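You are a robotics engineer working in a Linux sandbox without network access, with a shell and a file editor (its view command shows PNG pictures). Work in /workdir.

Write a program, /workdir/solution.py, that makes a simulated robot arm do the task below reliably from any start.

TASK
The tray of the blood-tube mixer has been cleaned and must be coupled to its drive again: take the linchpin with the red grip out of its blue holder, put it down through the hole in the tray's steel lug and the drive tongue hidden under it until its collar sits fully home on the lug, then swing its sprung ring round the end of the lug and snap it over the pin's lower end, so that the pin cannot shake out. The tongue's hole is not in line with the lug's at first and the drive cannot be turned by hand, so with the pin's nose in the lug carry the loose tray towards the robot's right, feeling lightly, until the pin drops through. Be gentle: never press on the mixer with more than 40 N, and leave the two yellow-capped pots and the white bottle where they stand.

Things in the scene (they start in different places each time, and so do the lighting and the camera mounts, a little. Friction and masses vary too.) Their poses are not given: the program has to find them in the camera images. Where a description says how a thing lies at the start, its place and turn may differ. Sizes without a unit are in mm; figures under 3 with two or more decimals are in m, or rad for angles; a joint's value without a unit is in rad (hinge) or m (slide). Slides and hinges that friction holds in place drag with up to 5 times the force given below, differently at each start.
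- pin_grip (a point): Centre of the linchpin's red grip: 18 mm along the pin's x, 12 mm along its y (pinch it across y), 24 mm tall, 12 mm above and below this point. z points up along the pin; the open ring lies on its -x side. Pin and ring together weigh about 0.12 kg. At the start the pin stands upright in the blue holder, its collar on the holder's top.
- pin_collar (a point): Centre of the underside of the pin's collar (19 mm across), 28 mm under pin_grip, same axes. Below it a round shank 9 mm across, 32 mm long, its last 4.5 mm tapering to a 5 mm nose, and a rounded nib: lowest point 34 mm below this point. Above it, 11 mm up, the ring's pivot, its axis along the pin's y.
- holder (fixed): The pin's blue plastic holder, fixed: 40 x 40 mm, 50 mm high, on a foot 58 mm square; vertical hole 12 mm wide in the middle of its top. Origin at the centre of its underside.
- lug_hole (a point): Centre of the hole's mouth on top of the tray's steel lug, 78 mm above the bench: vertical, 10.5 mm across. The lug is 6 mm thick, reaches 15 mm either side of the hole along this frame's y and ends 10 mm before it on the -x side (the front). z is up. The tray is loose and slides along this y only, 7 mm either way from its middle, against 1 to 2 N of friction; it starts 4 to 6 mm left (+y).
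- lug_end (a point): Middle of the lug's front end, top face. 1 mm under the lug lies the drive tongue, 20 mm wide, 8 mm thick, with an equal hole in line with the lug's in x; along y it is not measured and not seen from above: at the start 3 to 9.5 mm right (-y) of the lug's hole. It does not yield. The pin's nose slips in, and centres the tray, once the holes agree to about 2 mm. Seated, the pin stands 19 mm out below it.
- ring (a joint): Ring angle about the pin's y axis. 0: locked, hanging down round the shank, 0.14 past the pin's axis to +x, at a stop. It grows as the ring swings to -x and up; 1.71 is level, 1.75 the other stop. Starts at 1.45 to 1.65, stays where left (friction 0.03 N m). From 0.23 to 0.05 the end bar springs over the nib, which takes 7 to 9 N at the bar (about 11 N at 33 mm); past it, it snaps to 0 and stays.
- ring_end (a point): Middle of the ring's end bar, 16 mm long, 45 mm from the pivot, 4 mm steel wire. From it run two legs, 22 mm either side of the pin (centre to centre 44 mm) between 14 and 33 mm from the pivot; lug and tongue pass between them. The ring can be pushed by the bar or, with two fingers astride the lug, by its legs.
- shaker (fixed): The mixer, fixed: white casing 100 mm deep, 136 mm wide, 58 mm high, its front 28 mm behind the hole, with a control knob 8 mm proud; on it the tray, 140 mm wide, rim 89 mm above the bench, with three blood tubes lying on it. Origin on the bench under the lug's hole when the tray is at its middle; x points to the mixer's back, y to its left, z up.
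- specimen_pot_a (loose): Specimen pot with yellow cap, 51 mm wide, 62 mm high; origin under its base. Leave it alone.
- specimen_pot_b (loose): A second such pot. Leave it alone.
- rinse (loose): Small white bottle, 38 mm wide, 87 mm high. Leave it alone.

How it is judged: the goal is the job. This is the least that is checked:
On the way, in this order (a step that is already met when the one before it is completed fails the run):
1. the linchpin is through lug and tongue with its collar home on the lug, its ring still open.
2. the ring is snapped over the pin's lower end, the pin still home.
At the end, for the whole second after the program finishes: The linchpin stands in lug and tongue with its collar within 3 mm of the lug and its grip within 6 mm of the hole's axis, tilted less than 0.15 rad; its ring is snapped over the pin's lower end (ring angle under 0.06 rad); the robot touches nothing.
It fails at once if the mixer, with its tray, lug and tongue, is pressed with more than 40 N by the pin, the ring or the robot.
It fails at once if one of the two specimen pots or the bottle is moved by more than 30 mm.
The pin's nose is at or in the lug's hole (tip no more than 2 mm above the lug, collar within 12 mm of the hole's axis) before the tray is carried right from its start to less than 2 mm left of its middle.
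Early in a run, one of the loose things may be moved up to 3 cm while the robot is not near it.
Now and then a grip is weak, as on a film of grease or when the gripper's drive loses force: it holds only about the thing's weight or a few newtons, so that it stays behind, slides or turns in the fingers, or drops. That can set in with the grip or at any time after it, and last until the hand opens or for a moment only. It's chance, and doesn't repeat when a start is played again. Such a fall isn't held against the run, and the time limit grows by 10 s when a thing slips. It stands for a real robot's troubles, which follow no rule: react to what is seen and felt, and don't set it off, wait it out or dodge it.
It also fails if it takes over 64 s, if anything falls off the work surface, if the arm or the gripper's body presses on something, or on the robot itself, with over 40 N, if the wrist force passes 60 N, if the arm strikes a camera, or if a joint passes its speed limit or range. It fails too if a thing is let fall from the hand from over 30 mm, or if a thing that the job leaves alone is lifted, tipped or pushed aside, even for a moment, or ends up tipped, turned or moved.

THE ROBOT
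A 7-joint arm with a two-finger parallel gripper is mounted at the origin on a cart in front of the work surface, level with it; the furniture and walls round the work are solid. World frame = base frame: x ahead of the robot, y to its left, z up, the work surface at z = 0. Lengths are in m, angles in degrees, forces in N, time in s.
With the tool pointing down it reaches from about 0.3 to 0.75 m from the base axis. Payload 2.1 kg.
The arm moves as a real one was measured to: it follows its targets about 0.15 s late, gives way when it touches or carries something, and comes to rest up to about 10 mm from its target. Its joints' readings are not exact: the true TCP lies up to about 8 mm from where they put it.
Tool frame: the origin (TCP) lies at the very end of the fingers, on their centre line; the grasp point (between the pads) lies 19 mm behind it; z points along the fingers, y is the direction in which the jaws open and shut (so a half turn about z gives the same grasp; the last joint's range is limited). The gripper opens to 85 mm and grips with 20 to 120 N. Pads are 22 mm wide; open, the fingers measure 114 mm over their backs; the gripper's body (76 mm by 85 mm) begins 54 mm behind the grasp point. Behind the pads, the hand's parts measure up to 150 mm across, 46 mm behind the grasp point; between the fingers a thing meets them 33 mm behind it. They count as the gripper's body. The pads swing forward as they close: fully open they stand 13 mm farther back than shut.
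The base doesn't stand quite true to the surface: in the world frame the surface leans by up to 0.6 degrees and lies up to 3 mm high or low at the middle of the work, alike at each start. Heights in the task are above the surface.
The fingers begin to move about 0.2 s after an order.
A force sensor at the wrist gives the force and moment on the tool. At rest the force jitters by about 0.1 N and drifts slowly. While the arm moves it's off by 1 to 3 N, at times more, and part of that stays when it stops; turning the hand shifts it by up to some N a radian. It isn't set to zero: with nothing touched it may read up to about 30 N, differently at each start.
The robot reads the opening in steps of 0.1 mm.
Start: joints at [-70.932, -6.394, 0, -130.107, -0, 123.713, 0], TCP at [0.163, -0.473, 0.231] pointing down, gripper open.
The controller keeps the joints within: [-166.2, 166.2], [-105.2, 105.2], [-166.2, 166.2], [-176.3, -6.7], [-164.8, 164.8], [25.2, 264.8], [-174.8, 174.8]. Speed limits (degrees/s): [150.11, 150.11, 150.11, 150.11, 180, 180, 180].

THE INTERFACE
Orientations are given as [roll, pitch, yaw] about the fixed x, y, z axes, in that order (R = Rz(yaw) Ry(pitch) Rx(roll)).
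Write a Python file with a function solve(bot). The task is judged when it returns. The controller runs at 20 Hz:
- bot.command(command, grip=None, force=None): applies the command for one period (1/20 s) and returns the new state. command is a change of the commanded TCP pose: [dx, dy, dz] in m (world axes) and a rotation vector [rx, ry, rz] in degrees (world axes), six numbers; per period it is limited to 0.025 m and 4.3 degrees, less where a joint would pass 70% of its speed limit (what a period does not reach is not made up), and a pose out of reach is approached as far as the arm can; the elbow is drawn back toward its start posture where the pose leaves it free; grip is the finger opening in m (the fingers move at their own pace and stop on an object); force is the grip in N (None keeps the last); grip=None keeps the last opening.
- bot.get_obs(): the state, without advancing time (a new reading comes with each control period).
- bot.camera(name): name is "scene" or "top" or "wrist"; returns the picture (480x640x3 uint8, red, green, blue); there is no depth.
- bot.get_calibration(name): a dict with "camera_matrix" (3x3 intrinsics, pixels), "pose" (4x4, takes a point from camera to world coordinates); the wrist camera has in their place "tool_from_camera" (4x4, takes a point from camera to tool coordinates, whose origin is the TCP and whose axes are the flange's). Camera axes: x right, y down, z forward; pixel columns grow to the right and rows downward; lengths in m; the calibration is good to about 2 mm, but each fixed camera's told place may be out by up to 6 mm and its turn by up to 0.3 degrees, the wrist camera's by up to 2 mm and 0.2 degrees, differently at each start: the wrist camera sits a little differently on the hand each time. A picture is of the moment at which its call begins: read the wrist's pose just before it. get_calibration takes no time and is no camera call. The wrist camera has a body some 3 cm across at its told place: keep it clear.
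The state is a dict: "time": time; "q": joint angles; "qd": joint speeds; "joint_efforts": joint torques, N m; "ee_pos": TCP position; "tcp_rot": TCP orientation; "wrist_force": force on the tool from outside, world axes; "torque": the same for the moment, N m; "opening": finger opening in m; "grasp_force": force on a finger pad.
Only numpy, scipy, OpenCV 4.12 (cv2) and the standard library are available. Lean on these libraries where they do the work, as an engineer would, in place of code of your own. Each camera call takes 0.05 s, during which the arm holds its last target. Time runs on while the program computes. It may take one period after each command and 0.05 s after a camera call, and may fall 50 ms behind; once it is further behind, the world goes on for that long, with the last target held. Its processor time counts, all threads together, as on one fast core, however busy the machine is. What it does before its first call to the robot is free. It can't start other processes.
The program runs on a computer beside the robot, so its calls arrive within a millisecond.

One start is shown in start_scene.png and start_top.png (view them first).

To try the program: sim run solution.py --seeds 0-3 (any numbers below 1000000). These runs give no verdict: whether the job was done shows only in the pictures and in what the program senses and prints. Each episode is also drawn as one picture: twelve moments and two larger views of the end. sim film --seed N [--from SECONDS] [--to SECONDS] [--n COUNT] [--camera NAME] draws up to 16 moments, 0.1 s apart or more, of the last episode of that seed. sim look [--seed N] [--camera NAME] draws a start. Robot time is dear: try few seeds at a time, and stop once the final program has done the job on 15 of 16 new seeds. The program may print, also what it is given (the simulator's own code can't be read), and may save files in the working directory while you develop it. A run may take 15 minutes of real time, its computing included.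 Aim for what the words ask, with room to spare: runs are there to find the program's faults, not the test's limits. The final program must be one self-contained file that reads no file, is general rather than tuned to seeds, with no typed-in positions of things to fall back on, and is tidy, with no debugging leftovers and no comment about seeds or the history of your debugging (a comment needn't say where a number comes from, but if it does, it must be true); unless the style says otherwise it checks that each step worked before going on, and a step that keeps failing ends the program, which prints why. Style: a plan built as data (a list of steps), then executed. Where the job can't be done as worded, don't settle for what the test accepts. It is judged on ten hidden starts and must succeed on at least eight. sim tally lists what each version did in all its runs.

View /workdir/start_scene.png

View /workdir/start_top.png

```bash
cd /workdir; ls -la; sim --help; sim run --help; sim look --help; sim film --help; nproc; python3 -V
```

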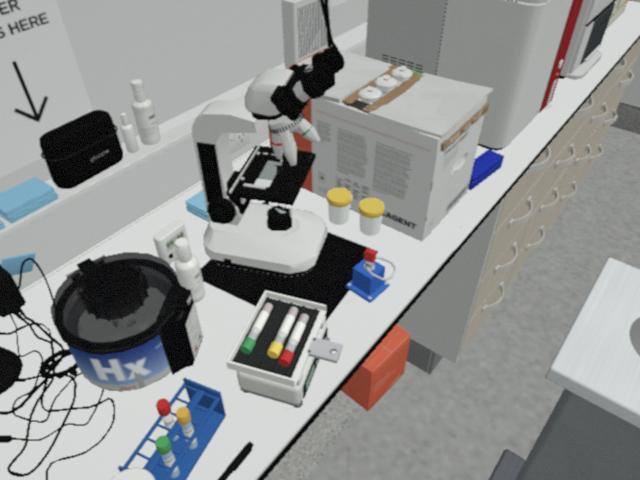

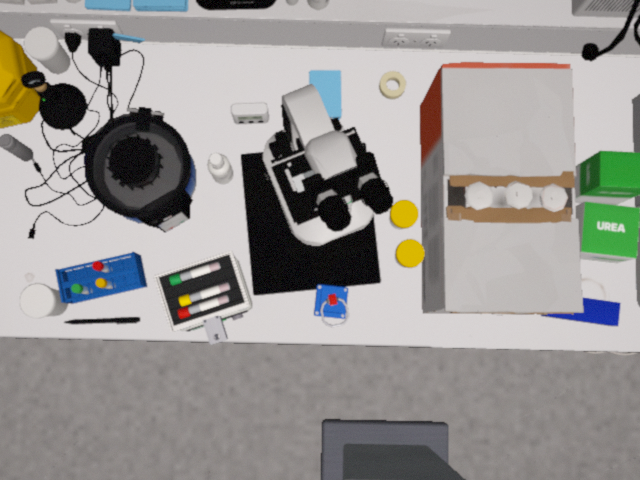

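```text
total 912
drwxr-xr-x  3 agent agent   4096 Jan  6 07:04 .
drwxr-xr-x 23 root  root    4096 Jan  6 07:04 ..
drwxr-xr-x  2 agent agent   4096 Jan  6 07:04 pics
-rw-r--r--  1 agent agent 479247 Jan  1  1970 start_scene.png
-rw-r--r--  1 agent agent 437884 Jan  1  1970 start_top.png
usage: sim [-h] {run,look,film,tally} ...

positional arguments:
  {run,look,film,tally}

options:
  -h, --help            show this help message and exit
usage: sim run [-h] [--seeds SEEDS] [--film] program

positional arguments:
  program

options:
  -h, --help     show this help message and exit
  --seeds SEEDS
  --film
usage: sim look [-h] [--seed SEED] [--camera CAMERA]

options:
  -h, --help       show this help message and exit
  --seed SEED
  --camera CAMERA
usage: sim film [-h] [--seed SEED] [--from START] [--to STOP] [--n N]
                [--camera CAMERA]

options:
  -h, --help       show this help message and exit
  --seed SEED
  --from START
  --to STOP
  --n N
  --camera CAMERA
4
Python 3.13.15
```

```bash
cd /workdir; for s in 1 2 3; do sim look --seed $s --camera top; done; sim look --seed 1 --camera wrist; sim look --seed 1 --camera scene; ls pics; python3 -c "import matplotlib; print('mpl')"; python3 -c "import cv2, scipy; print(cv2.__version__, scipy.__version__)"
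```

```text
picture: /workdir/pics/look_1.png
picture: /workdir/pics/look_2.png
picture: /workdir/pics/look_3.png
picture: /workdir/pics/look_4.png
picture: /workdir/pics/look_5.png
look_1.png
look_2.png
look_3.png
look_4.png
look_5.png
4.12.0 1.16.1
Traceback (most recent call last):
  File "<string>", line 1, in <module>
    import matplotlib; print('mpl')
    ^^^^^^^^^^^^^^^^^
ModuleNotFoundError: No module named 'matplotlib'
```

```bash
cd /workdir; python3 -c "
import cv2,numpy as np
a=[cv2.imread(f'pics/look_{i}.png') for i in range(1,6)]
print([x.shape for x in a])
cv2.imwrite('m.png',np.vstack([np.hstack(a[:2]),np.hstack(a[2:4])]))"
cat > p0.py <<'E'
import numpy as np, cv2, pickle
np.set_printoptions(precision=4,suppress=True)
def solve(bot):
    o=bot.get_obs(); print(o)
    for n in ("scene","top","wrist"):
        print(n,bot.get_calibration(n))
    d={n:(bot.camera(n),bot.get_calibration(n)) for n in ("scene","top","wrist")}
    import os
    os.makedirs('data',exist_ok=True)
    pickle.dump(d,open('data/start_%d.pkl'%len(os.listdir('data')),'wb'))
E
sim run p0.py --seeds 0
```

View /workdir/m.png

```text
[(480, 640, 3), (480, 640, 3), (480, 640, 3), (480, 640, 3), (480, 640, 3)]
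seed 0: ran (1.45 s)
  peaks (forces smoothed over 0.04 s; joint_speed as a share of its limit): {'wrist_N': 0.07, 'joint_speed': 0.0}
  printed:
    {'time': 0.0, 'q': array([ -70.9336,   -6.4359,    0.0037, -130.1592,   -0.    ,  123.7028,
              0.0026]), 'qd': array([-0.0921, -0.0512, -0.0712, -0.0112,  0.0457,  0.1545,  0.0712]), 'joint_efforts': array([ -0.2431, -26.715 ,  -0.3379,  22.9285,   0.6579,   2.4257,
            -0.0124]), 'ee_pos': array([ 0.1632, -0.4722,  0.2313]), 'tcp_rot': array([179.9996,   0.0205, -70.9325]), 'wrist_force': array([  3.7639,   7.3184, -12.2638]), 'torque': array([ 0.2325, -0.0088,  0.0641]), 'grasp_force': 0.0, 'opening': 0.085386}
    scene {'camera_matrix': array([[526.3263,   0.    , 321.8793],
           [  0.    , 526.3263, 239.6032],
           [  0.    ,   0.    ,   1.    ]]), 'pose': array([[-0.8003, -0.3891,  0.4562,  0.1271],
           [-0.599 ,  0.5539, -0.5783,  0.7318],
           [-0.0276, -0.7361, -0.6763,  0.6771],
           [ 0.    ,  0.    ,  0.    ,  1.    ]])}
    top {'camera_matrix': array([[764.7569,   0.    , 312.0515],
           [  0.    , 764.7569, 249.1826],
           [  0.    ,   0.    ,   1.    ]]), 'pose': array([[ 0.0027, -0.9924,  0.1231,  0.4058],
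           [-1.    , -0.0025,  0.0017,  0.2433],
           [-0.0014, -0.1231, -0.9924,  1.3803],
           [ 0.    ,  0.    ,  0.    ,  1.    ]])}
    wrist {'camera_matrix': array([[355.0737,   0.    , 311.4521],
           [  0.    , 355.0737, 235.5836],
           [  0.    ,   0.    ,   1.    ]]), 'tool_from_camera': array([[-0.0008,  0.9459,  0.3244, -0.083 ],
           [-1.    , -0.0008, -0.0002,  0.0055],
           [ 0.0001, -0.3244,  0.9459, -0.1443],
           [ 0.    ,  0.    ,  0.    ,  1.    ]])}
1 run
```

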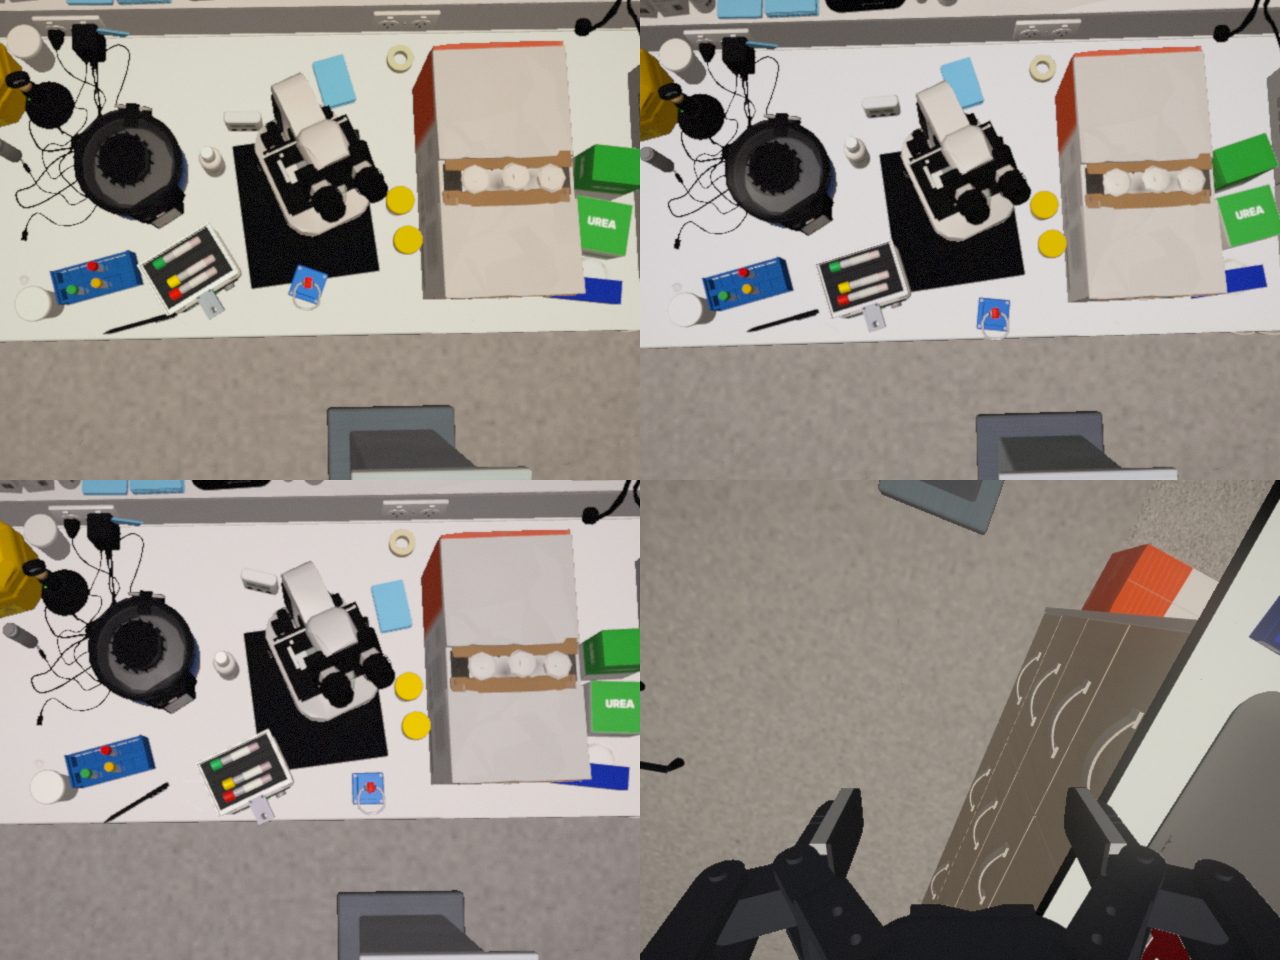

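```bash
cd /workdir; cat > z.py <<'E'
import cv2,numpy as np,pickle
d=pickle.load(open('data/start_0.pkl','rb'))
t=d['top'][0][:,:,::-1]; s=d['scene'][0][:,:,::-1]
a=cv2.resize(t[220:370,130:380],None,fx=5,fy=5,interpolation=cv2.INTER_CUBIC)
b=cv2.resize(s[230:420,190:440],None,fx=5,fy=5,interpolation=cv2.INTER_CUBIC)
cv2.imwrite('m.png',np.vstack([a,b]))
E
python3 z.py
```

View /workdir/m.png

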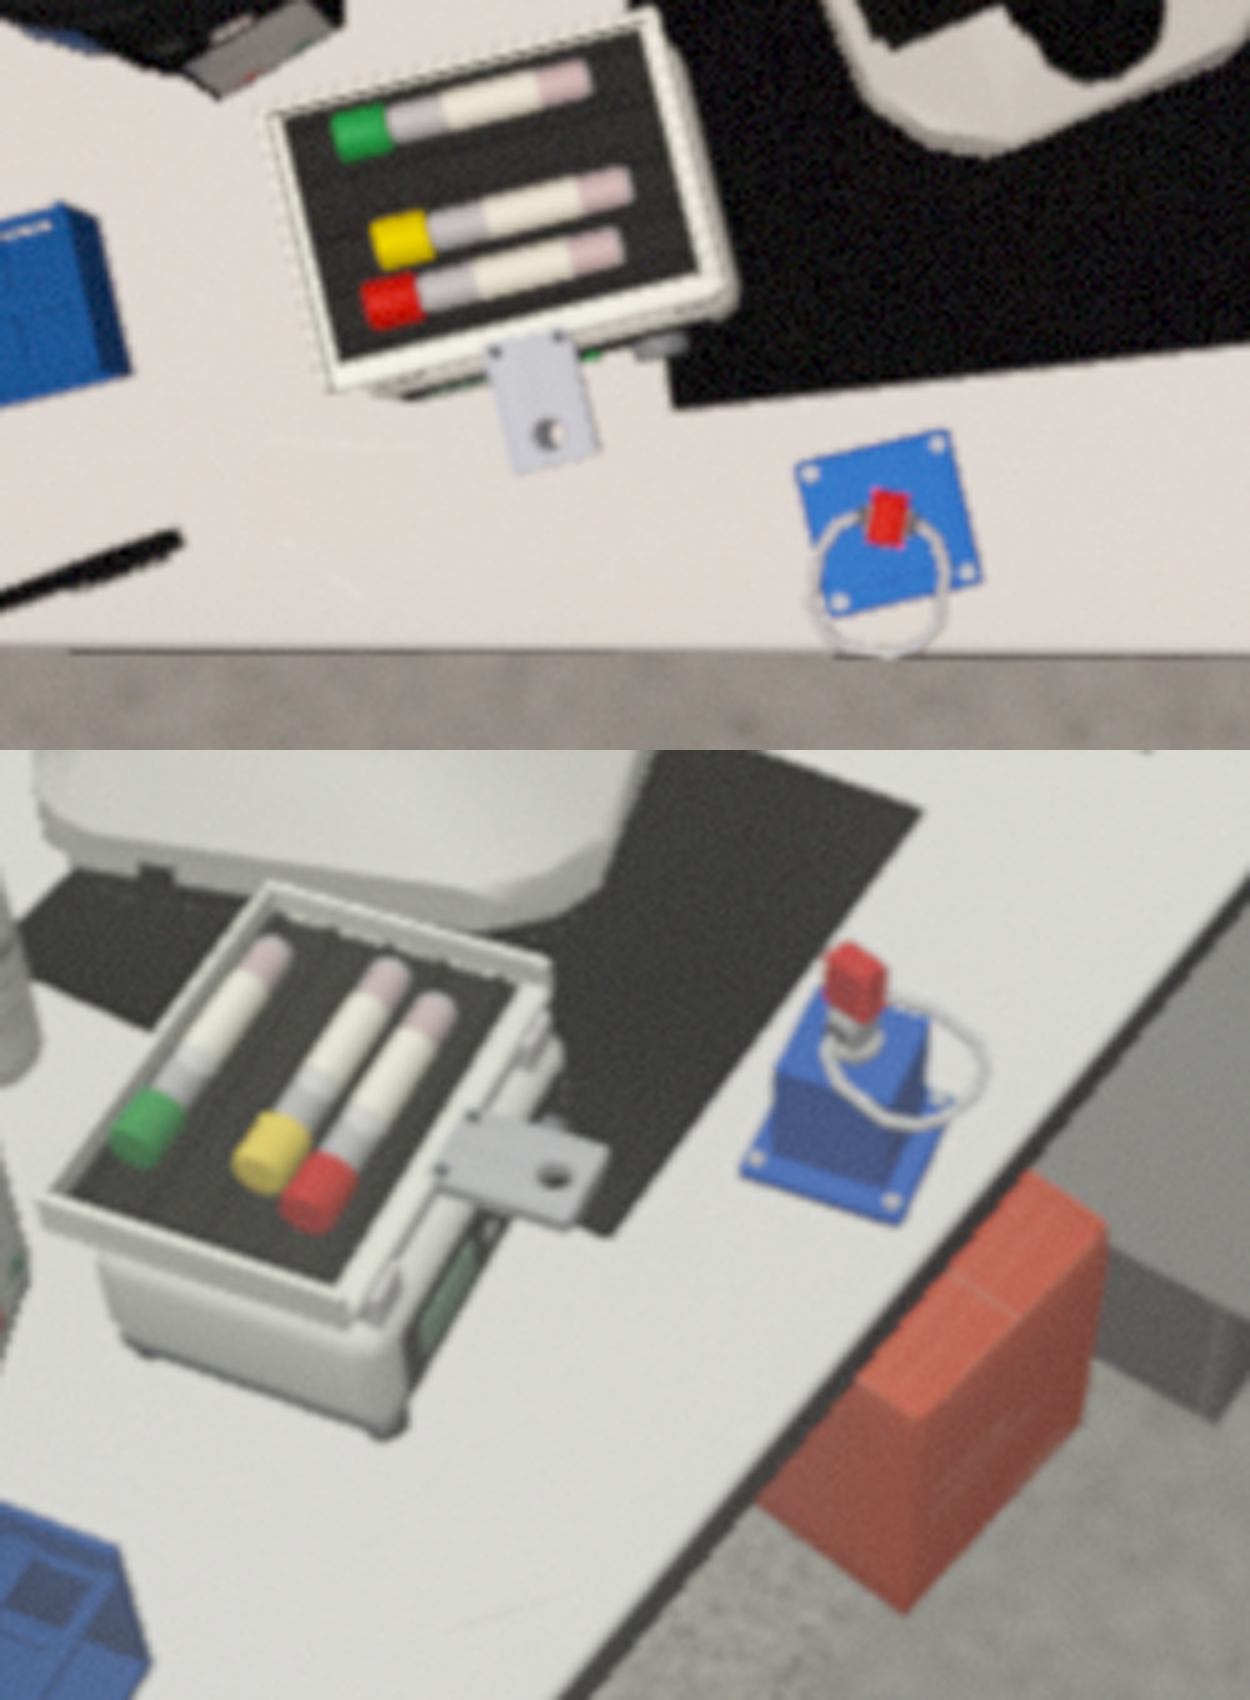

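```bash
cd /workdir; cat > z.py <<'E'
import cv2,numpy as np,pickle
np.set_printoptions(precision=4,suppress=True)
d=pickle.load(open('data/start_0.pkl','rb'))
def ray(n,u,v):
    c=d[n][1];K=c['camera_matrix'];T=c['pose']
    r=T[:3,:3]@np.linalg.solve(K,[u,v,1]);return T[:3,3],r/np.linalg.norm(r)
def tri(a,b):
    A=0;B=0
    for o,r in (ray('top',*a),ray('scene',*b)):
        P=np.eye(3)-np.outer(r,r);A=A+P;B=B+P@o
    return np.linalg.solve(A,B)
f=lambda x,y:(130+(x-2)/5,220+(y-2)/5)
g=lambda x,y:(190+(x-2)/5,230+(y-752)/5)
for n,a,b in [('hole',(549,434),(554,1176)),('grip',(888,518),(857,963)),('red',(391,301),(319,1190)),('yel',(401,240),(270,1152)),('green',(361,133),(147,1128)),('screwL',(496,351),(441,1169)),('screwR',(559,337),(473,1116))]:
    print(n,tri(f(*a),g(*b)))
t=d['top'][0][:,:,::-1]; s=d['scene'][0][:,:,::-1]
a=cv2.resize(t[70:270,230:430],None,fx=3,fy=3,interpolation=cv2.INTER_CUBIC)
b=cv2.resize(s[20:220,170:370],None,fx=3,fy=3,interpolation=cv2.INTER_CUBIC)
cv2.imwrite('m.png',(np.hstack([a,b])/255)**.5*255)
E
python3 z.py
```

View /workdir/m.png

```text
hole [0.4658 0.3668 0.0736]
grip [0.4368 0.2511 0.0831]
red [0.5098 0.4191 0.088 ]
yel [0.531  0.4164 0.0874]
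green [0.5677 0.4306 0.0866]
screwL [0.494  0.385  0.0748]
screwR [0.499  0.3637 0.075 ]
[ WARN:0@0.056] global loadsave.cpp:1063 imwrite_ Unsupported depth image for selected encoder is fallbacked to CV_8U.
```

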